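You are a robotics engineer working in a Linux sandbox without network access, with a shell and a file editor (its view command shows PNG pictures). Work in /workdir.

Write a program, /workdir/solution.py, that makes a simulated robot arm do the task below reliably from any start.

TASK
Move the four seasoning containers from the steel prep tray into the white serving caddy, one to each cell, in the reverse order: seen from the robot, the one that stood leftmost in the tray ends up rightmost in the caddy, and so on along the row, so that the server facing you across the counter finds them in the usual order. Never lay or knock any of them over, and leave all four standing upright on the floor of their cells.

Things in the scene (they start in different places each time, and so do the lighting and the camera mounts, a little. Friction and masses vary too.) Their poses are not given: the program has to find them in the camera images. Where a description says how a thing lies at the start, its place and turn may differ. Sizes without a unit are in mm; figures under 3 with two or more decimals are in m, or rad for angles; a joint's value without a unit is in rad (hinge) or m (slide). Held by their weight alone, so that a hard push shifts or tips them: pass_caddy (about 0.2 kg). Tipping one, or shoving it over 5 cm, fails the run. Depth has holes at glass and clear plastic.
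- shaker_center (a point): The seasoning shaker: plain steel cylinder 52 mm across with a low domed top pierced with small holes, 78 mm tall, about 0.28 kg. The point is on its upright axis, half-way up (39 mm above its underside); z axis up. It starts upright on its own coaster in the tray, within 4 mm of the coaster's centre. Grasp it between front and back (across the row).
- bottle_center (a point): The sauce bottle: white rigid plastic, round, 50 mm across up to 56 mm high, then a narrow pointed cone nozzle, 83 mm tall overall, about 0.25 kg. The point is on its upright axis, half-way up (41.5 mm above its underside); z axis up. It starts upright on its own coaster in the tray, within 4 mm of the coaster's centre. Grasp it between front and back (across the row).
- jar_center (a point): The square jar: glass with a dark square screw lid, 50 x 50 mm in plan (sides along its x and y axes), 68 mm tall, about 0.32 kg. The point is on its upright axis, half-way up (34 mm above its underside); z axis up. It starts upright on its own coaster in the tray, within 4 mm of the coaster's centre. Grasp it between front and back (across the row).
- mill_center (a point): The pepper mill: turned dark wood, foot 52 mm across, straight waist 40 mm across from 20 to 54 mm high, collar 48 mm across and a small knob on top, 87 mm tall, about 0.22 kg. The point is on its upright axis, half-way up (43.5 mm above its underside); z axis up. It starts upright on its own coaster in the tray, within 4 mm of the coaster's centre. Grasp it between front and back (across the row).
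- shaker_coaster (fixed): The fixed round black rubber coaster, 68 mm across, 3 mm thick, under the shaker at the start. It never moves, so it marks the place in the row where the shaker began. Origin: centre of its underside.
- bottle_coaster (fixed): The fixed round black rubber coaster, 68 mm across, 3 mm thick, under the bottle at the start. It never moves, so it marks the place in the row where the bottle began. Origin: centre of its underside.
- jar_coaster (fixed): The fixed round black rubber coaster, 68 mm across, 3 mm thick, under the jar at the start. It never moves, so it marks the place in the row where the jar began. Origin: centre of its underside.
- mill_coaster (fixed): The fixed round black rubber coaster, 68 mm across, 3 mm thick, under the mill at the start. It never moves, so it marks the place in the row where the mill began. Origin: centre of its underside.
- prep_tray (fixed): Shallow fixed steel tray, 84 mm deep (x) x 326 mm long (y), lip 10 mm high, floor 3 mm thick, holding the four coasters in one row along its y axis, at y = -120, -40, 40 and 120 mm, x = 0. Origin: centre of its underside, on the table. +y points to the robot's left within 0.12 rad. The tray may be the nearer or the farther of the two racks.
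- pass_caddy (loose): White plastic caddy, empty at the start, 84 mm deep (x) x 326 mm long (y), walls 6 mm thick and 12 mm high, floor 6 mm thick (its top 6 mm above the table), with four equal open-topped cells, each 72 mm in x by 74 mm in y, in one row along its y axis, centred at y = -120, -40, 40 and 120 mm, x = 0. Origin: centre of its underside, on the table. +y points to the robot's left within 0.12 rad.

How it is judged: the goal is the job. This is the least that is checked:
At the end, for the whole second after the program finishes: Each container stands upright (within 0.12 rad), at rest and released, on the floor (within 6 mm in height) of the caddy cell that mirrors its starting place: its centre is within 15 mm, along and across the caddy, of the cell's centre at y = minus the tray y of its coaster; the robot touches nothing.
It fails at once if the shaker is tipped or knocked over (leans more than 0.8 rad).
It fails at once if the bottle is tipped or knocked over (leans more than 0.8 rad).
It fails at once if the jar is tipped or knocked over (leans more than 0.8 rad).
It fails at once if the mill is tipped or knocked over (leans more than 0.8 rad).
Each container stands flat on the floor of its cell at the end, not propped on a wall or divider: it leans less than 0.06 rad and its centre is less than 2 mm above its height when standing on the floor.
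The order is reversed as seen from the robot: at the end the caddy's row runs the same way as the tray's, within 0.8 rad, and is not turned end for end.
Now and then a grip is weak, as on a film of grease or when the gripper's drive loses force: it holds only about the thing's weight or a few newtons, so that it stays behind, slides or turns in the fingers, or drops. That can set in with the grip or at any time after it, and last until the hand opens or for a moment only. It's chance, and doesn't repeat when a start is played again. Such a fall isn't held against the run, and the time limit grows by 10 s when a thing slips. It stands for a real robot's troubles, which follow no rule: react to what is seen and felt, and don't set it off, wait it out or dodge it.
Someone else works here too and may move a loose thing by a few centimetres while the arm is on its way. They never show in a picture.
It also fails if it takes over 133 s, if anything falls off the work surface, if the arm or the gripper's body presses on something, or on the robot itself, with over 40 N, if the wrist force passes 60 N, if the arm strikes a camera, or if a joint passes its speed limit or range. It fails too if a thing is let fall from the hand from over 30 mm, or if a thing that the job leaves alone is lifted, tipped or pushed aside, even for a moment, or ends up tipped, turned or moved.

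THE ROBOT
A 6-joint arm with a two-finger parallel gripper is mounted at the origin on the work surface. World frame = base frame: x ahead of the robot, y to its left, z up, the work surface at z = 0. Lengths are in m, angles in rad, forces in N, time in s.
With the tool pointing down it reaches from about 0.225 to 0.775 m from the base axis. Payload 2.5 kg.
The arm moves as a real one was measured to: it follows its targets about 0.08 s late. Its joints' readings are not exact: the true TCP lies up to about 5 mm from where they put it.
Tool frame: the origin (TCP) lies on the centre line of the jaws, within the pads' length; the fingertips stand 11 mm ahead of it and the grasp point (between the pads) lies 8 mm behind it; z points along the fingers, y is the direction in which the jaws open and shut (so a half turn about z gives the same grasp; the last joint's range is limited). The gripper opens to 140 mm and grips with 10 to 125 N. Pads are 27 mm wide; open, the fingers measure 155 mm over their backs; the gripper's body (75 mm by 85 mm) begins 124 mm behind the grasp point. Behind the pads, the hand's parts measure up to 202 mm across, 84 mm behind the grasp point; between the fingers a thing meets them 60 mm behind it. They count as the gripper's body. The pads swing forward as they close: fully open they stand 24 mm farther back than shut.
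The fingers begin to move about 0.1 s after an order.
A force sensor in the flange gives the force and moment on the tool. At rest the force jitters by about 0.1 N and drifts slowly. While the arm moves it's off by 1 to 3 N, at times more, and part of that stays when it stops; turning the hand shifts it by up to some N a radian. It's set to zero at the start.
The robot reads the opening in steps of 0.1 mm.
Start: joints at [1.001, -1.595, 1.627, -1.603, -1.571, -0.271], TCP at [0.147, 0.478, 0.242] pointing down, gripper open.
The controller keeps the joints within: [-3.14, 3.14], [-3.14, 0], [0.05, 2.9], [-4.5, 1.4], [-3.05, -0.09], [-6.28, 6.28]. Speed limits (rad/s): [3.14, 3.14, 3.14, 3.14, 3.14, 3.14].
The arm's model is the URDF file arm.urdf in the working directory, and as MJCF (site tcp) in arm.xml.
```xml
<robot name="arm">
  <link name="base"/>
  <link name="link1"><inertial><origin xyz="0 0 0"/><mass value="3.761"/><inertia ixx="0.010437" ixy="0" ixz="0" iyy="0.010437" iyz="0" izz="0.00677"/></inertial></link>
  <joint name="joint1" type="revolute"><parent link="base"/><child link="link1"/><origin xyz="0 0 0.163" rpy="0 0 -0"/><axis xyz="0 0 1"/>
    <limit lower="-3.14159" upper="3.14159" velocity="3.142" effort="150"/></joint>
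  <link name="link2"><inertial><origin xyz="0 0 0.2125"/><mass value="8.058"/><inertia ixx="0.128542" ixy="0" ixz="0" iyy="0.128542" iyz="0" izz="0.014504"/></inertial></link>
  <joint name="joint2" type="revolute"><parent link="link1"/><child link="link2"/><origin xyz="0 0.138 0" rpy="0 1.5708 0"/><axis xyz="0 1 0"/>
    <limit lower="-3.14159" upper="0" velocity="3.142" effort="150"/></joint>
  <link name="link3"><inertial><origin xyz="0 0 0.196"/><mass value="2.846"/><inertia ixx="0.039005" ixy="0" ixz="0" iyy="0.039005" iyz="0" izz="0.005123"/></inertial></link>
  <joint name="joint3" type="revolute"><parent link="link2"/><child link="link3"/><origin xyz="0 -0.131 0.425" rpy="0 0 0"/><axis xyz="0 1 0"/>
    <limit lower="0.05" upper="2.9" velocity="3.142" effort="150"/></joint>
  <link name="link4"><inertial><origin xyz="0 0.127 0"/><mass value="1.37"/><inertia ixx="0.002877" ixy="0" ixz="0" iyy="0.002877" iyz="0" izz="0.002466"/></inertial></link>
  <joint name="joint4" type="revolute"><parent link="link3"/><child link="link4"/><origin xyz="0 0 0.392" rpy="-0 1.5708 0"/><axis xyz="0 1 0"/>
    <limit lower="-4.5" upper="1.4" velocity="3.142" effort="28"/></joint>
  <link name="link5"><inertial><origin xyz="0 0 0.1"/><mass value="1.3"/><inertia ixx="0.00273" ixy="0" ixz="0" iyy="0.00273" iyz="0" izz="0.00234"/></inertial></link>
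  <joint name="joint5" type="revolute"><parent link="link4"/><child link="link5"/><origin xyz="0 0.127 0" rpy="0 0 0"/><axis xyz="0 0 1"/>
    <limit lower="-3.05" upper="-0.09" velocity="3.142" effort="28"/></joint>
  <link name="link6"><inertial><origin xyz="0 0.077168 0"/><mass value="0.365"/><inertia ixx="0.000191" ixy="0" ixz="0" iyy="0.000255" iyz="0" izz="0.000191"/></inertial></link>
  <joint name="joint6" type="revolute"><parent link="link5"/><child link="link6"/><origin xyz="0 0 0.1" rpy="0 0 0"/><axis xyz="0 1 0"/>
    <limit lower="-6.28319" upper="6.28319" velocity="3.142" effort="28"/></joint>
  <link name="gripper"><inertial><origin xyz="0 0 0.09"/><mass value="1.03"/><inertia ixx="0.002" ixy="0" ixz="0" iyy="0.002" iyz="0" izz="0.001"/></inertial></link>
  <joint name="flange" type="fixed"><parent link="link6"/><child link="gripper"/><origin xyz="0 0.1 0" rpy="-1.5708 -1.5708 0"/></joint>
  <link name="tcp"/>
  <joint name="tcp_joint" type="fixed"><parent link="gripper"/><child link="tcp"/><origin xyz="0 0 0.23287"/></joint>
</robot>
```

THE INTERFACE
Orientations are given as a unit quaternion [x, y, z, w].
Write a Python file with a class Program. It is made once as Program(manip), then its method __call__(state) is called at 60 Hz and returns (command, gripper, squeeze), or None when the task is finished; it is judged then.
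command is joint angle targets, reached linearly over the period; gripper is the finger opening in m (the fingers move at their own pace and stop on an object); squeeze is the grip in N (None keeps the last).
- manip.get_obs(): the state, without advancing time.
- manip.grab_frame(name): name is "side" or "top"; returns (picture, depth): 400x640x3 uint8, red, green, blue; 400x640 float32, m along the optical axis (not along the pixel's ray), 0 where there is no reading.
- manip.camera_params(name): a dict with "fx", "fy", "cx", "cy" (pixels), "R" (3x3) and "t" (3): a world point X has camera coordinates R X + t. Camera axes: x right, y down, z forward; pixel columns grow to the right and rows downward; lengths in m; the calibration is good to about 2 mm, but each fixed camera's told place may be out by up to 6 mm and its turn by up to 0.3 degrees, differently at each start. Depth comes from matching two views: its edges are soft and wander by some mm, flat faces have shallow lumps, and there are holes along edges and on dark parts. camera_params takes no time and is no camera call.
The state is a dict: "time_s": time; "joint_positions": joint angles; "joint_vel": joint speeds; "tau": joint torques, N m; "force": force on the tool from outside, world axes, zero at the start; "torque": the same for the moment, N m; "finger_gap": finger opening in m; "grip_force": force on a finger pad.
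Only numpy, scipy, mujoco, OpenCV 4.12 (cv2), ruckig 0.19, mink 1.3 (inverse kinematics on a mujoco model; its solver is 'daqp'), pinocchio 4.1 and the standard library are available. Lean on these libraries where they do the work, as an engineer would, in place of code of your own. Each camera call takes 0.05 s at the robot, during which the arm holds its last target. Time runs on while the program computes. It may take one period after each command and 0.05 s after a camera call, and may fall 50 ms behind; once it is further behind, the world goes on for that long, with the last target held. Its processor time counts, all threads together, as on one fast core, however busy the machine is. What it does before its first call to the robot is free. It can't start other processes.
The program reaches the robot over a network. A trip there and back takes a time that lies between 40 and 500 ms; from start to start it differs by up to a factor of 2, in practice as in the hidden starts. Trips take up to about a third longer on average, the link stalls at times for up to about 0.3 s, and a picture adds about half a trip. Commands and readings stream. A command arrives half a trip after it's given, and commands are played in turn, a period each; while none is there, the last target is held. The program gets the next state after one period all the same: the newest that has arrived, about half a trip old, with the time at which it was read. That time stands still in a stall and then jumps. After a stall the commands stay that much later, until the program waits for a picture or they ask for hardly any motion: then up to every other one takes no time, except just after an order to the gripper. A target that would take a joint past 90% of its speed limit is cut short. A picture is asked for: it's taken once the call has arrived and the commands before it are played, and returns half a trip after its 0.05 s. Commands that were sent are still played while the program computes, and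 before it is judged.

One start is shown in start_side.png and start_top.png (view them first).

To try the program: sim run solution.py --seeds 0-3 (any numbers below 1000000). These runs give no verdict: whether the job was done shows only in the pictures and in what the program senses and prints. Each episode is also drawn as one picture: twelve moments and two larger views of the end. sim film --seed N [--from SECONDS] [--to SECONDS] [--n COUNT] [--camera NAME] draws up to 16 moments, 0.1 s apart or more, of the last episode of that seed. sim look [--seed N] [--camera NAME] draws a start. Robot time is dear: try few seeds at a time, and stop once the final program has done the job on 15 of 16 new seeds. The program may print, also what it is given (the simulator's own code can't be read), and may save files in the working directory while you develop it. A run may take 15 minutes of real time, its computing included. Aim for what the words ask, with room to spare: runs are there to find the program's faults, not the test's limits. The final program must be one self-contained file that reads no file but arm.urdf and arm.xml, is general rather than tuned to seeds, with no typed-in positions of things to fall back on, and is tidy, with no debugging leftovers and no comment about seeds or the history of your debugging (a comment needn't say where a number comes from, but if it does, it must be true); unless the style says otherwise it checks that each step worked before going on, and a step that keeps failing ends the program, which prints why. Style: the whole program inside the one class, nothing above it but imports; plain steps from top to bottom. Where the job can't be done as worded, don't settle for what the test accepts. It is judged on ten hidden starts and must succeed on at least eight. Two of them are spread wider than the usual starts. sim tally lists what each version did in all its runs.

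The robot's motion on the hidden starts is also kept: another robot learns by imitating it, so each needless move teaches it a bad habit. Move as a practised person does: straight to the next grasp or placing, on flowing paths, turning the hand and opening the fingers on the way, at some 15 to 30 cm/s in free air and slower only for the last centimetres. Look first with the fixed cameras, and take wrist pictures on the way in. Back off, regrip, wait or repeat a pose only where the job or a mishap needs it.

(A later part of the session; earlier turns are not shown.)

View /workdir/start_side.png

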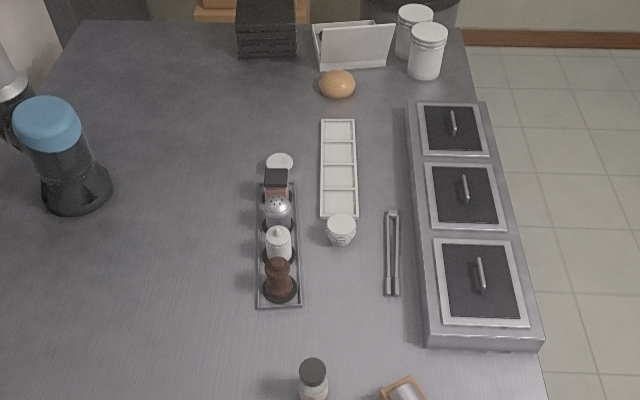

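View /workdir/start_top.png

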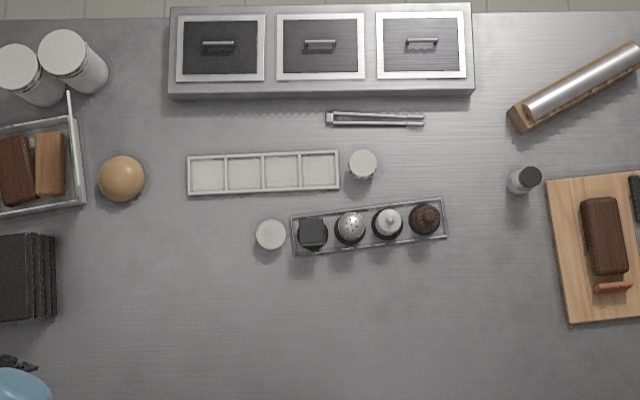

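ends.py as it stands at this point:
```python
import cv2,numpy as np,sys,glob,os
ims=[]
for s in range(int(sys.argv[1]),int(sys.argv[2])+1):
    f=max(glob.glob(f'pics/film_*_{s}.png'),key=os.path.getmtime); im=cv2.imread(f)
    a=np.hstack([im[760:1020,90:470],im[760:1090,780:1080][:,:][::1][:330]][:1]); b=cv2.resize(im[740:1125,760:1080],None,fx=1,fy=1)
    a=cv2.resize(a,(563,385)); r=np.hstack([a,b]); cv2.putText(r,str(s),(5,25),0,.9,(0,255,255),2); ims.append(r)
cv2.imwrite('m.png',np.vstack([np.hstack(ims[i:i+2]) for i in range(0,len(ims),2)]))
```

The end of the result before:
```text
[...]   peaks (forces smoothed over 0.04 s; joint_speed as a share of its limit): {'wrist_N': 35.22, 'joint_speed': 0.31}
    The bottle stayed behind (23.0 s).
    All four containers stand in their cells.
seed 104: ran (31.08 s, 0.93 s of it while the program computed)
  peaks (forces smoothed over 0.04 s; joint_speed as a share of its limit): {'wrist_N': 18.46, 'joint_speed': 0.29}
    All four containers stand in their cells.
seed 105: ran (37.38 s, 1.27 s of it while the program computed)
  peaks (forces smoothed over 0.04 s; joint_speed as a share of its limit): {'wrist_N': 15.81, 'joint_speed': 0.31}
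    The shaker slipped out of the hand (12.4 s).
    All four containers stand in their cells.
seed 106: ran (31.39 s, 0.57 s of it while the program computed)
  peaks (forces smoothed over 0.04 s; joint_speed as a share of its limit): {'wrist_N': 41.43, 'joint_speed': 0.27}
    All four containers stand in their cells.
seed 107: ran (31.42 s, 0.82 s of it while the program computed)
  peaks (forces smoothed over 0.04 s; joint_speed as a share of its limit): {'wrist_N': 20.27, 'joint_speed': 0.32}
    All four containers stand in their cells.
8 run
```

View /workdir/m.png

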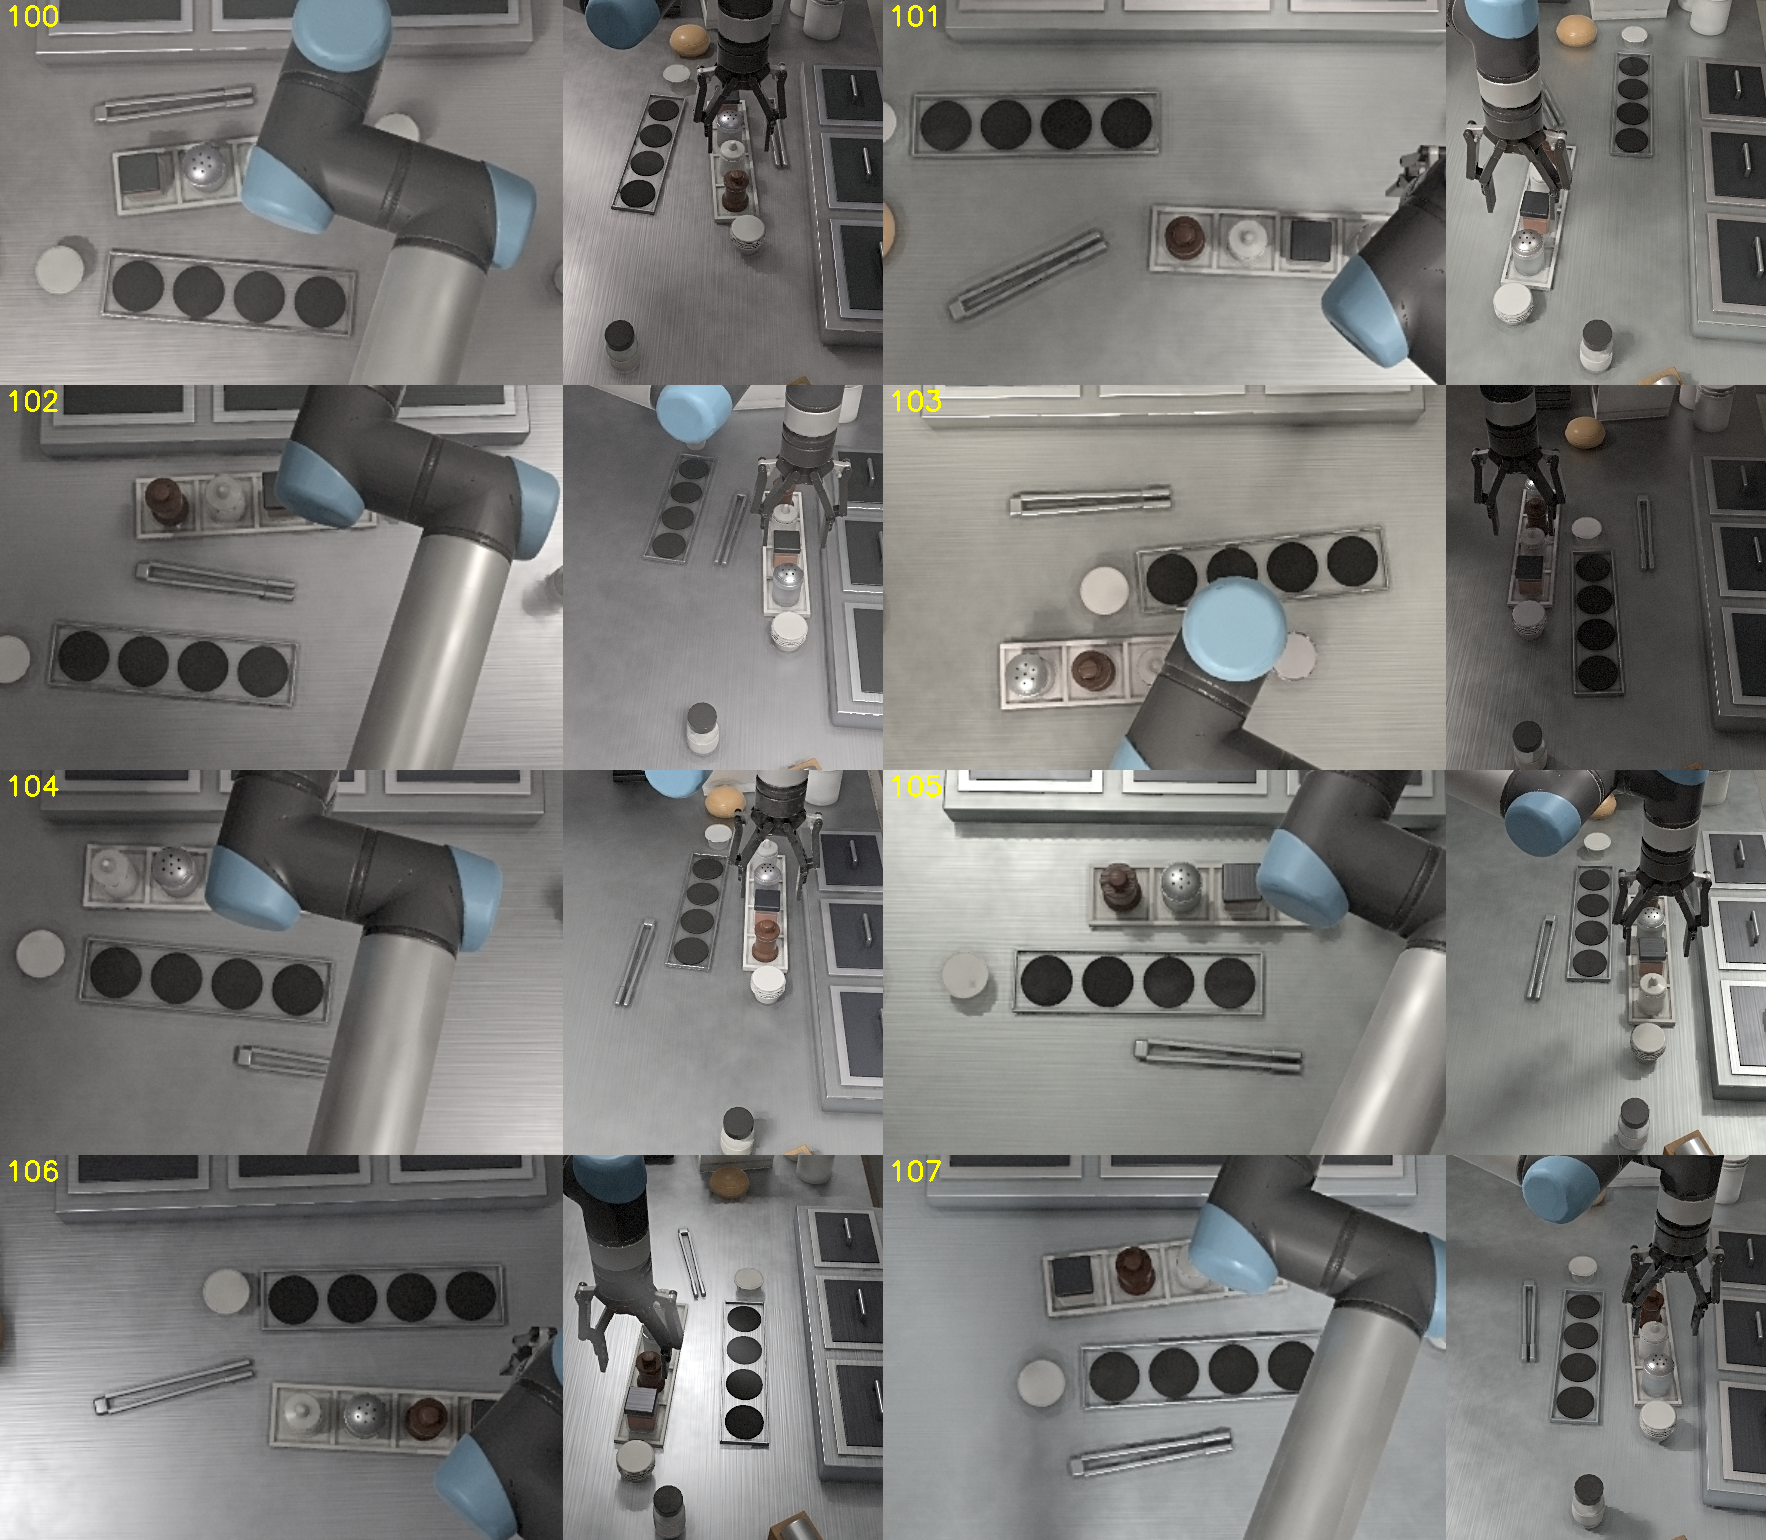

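```bash
cd /workdir; sim run solution.py --seeds 108-115 | grep -v -E "drawn|printed"; python3 ends.py 108 115; sim film --seed 105 --from 11.3 --to 18 --n 16 --camera side; for s in $(seq 100 115); do sim look --seed $s --camera top >/dev/null; done; ls pics | grep look_1; python3 - <<'E'
import cv2,numpy as np,glob
ims=[]
for s in range(100,116):
    im=cv2.imread(sorted(glob.glob(f'pics/look_{s}*.png'))[-1])[90:320,90:530].copy(); cv2.putText(im,str(s),(5,25),0,.8,(0,255,255),2); ims.append(im)
cv2.imwrite('m2.png',np.vstack([np.hstack(ims[i:i+4]) for i in range(0,16,4)]))
E
ls -t pics/part* | head -1 | xargs -I{} cp {} p.png
```

View /workdir/m.png

View /workdir/m2.png

View /workdir/p.png

```text
seed 108: ran (31.62 s, 0.92 s of it while the program computed)
  peaks (forces smoothed over 0.04 s; joint_speed as a share of its limit): {'wrist_N': 19.57, 'joint_speed': 0.35}
    All four containers stand in their cells.
seed 109: ran (34.34 s, 0.76 s of it while the program computed)
  peaks (forces smoothed over 0.04 s; joint_speed as a share of its limit): {'wrist_N': 34.97, 'joint_speed': 0.32}
    All four containers stand in their cells.
seed 110: ran (32.9 s, 0.69 s of it while the program computed)
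  peaks (forces smoothed over 0.04 s; joint_speed as a share of its limit): {'wrist_N': 36.31, 'joint_speed': 0.27}
    All four containers stand in their cells.
seed 111: ran (31.3 s, 0.69 s of it while the program computed)
  peaks (forces smoothed over 0.04 s; joint_speed as a share of its limit): {'wrist_N': 19.54, 'joint_speed': 0.32}
    All four containers stand in their cells.
seed 112: ran (31.43 s, 0.78 s of it while the program computed)
  peaks (forces smoothed over 0.04 s; joint_speed as a share of its limit): {'wrist_N': 24.79, 'joint_speed': 0.34}
    All four containers stand in their cells.
seed 113: ran (33.19 s, 0.77 s of it while the program computed)
  peaks (forces smoothed over 0.04 s; joint_speed as a share of its limit): {'wrist_N': 40.21, 'joint_speed': 0.32}
    All four containers stand in their cells.
seed 114: ran (31.18 s, 0.67 s of it while the program computed)
  peaks (forces smoothed over 0.04 s; joint_speed as a share of its limit): {'wrist_N': 33.45, 'joint_speed': 0.31}
    All four containers stand in their cells.
seed 115: ran (31.88 s, 0.67 s of it while the program computed)
  peaks (forces smoothed over 0.04 s; joint_speed as a share of its limit): {'wrist_N': 34.05, 'joint_speed': 0.28}
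    All four containers stand in their cells.
8 run
picture: /workdir/pics/part_3_105.png
look_1.png
look_10.png
look_11.png
look_12.png
look_13.png
look_14.png
look_15.png
look_16.png
look_17.png
look_18.png
look_19.png
Traceback (most recent call last):
  File "<stdin>", line 4, in <module>
IndexError: list index out of range
```

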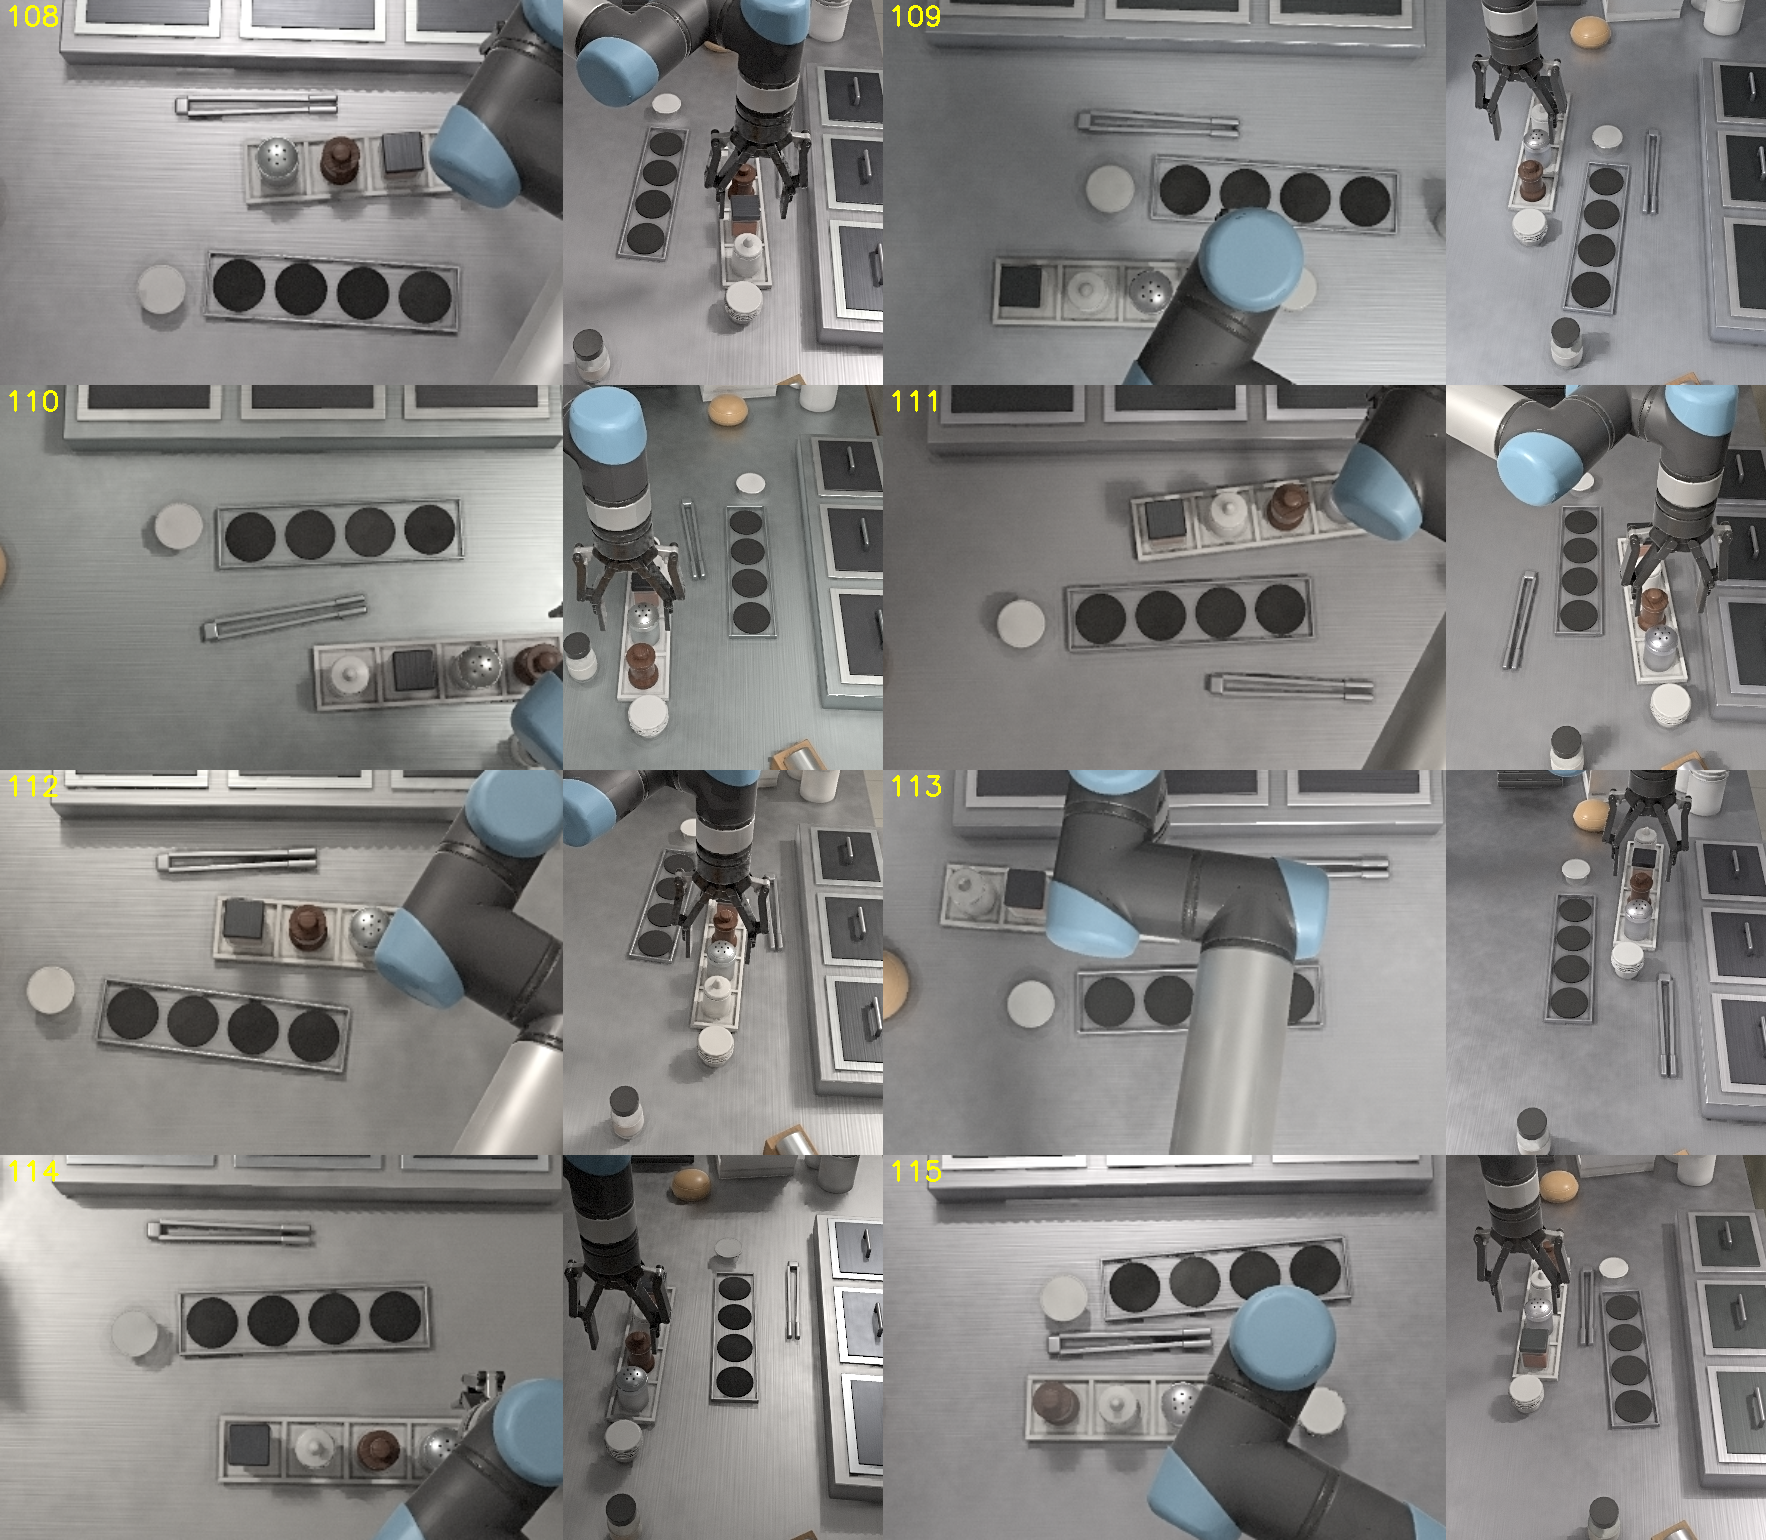

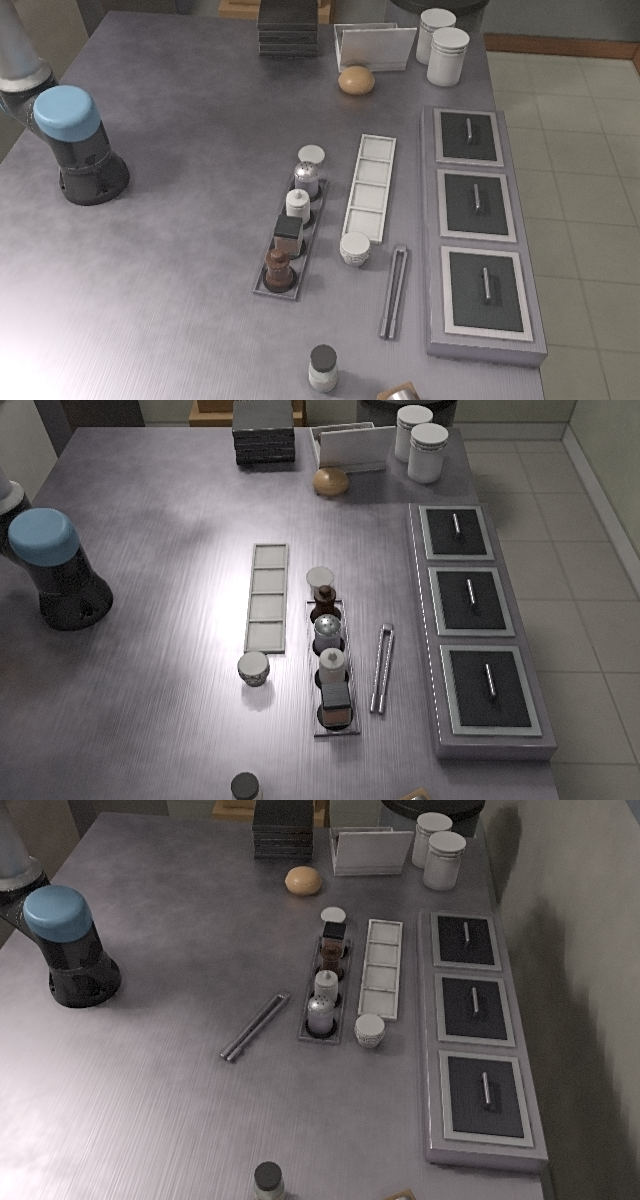

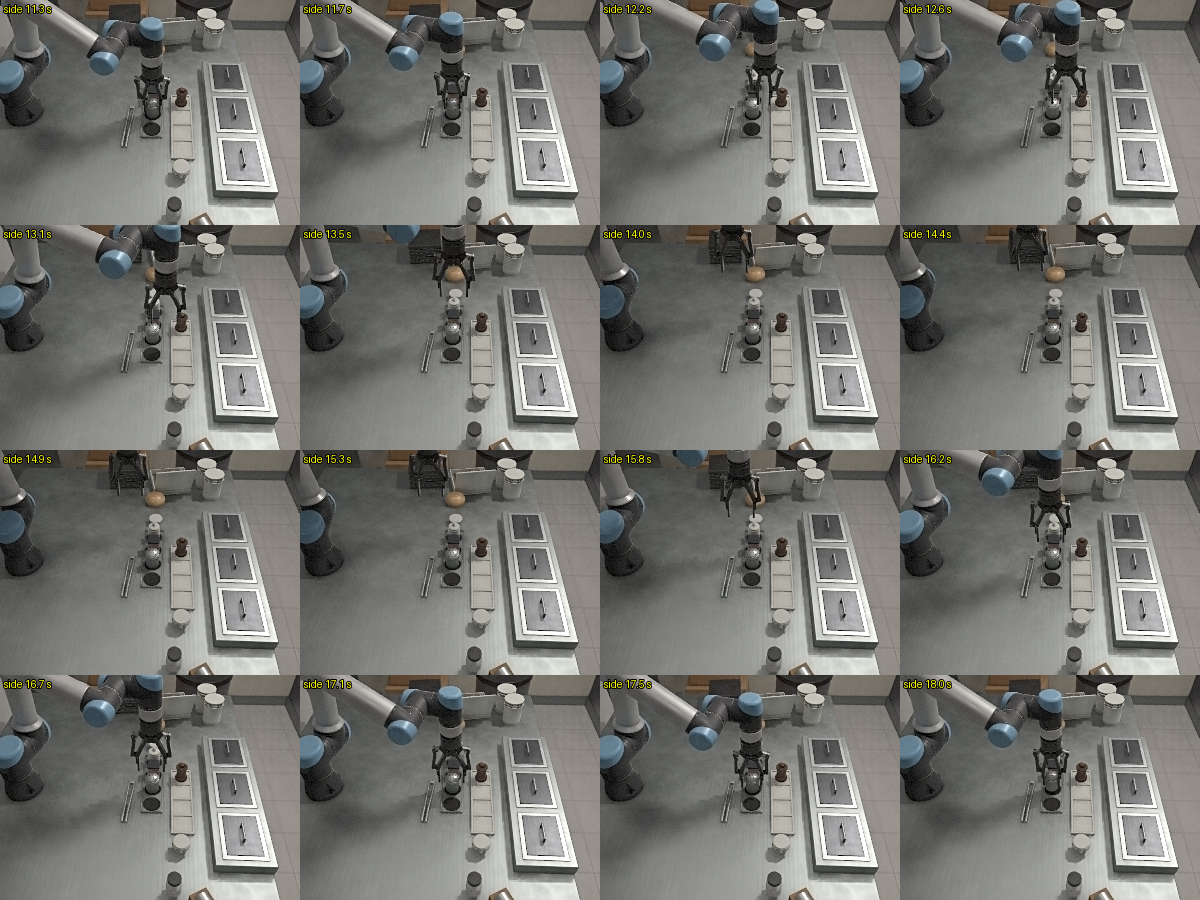

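```bash
cd /workdir; python3 - <<'E'
import cv2,numpy as np
ims=[]
for s in range(100,116):
    im=cv2.imread(f'pics/look_{s-93}.png')[90:320,90:530].copy(); cv2.putText(im,str(s),(5,25),0,.8,(0,255,255),2); ims.append(im)
cv2.imwrite('m2.png',np.vstack([np.hstack(ims[i:i+4]) for i in range(0,16,4)]))
E
sim tally | tail -12; grep -n -i -E "dbg|seed|note\(|open\(" solution.py; mkdir -p scratch; mv t*.py off.py pl.py perc.py common.py cap.py dbg*.py dev.py v2.py ends.py *.txt *.sh data scratch/; ls
```

View /workdir/m2.png

```text
version 1, cap.py: 8 runs, on seeds 0-7; peak wrist force 0 N, highest fall 0 mm, largest shift of a thing to be left alone 0 mm
version 2, dbg.py: 3 runs, on seeds 0-2; peak wrist force 64 N, highest fall 0 mm, largest shift of a thing to be left alone 0 mm
version 3, dbg.py: 6 runs, on seeds 1-6; peak wrist force 34 N, highest fall 0 mm, largest shift of a thing to be left alone 0 mm
version 4, dbg.py: 6 runs, on seeds 8-13; peak wrist force 38 N, highest fall 1 mm, largest shift of a thing to be left alone 0 mm
version 5, dbg2.py: 3 runs, on seeds 12-14; peak wrist force 35 N, highest fall 47 mm, largest shift of a thing to be left alone 0 mm
version 6, dbg.py: 8 runs, on seeds 20-27; peak wrist force 36 N, highest fall 0 mm, largest shift of a thing to be left alone 0 mm
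version 7, dbg2.py: 2 runs, on seeds 12-13; peak wrist force 34 N, highest fall 1 mm, largest shift of a thing to be left alone 14 mm
version 8, solution.py as it stands: 16 runs, on seeds 100-115; peak wrist force 41 N, highest fall 0 mm, largest shift of a thing to be left alone 0 mm
arm.urdf
arm.xml
m.png
m2.png
p.png
p1.png
pics
scratch
side.png
solution.py
start_side.png
start_top.png
top.png
```

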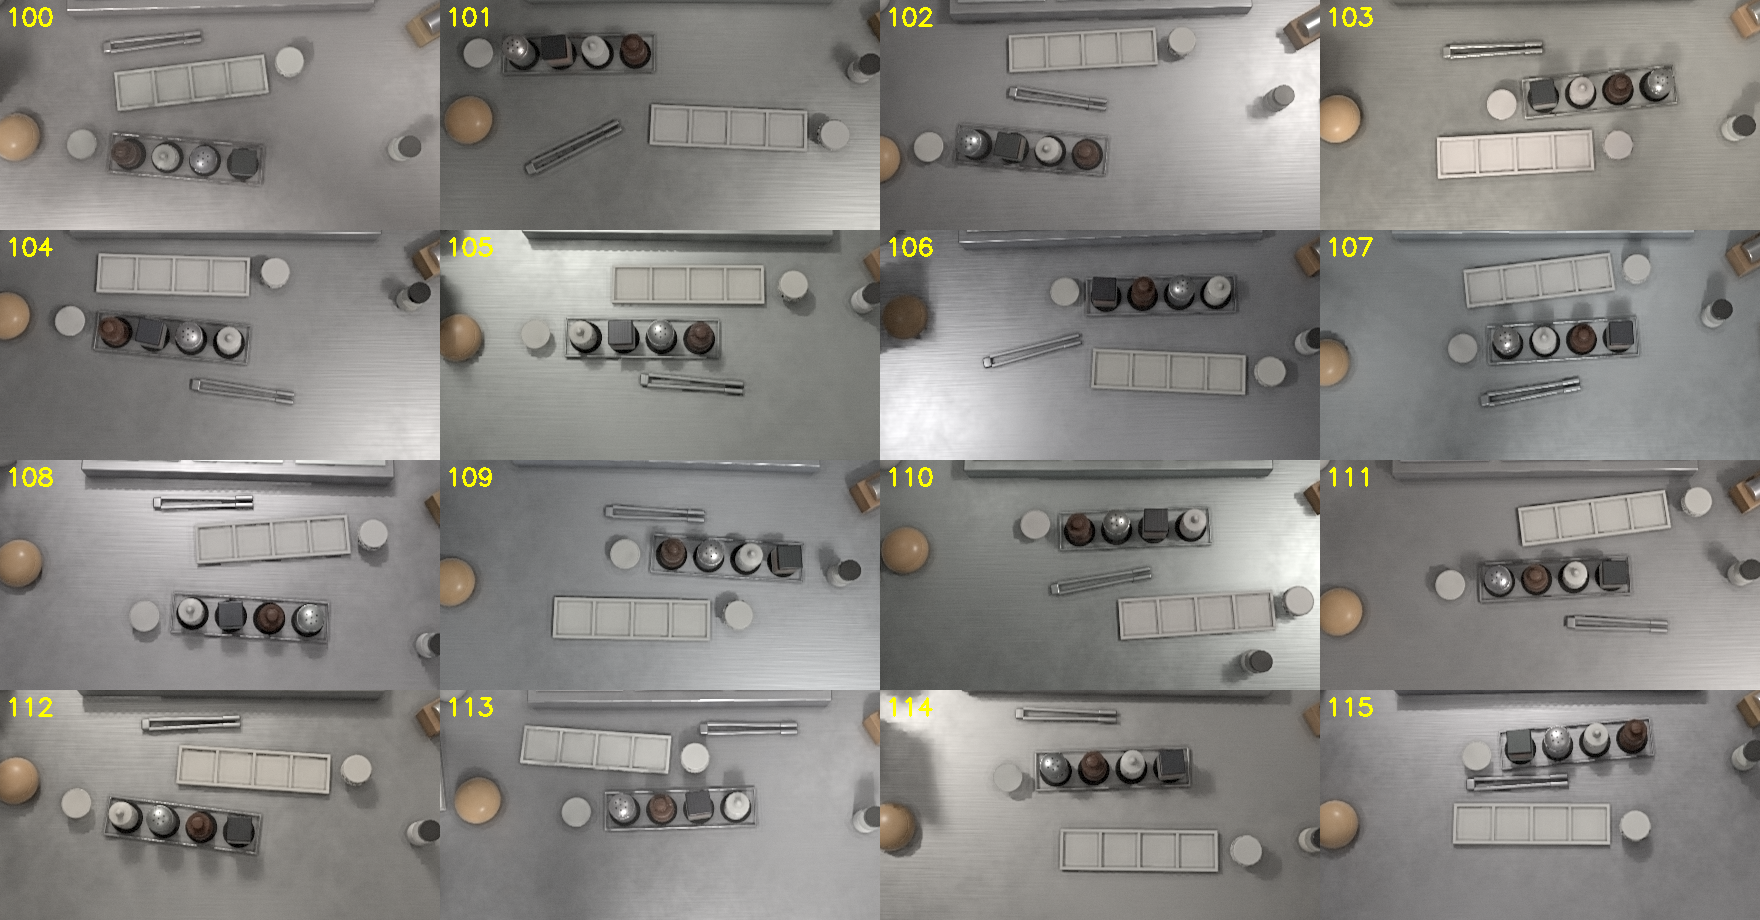

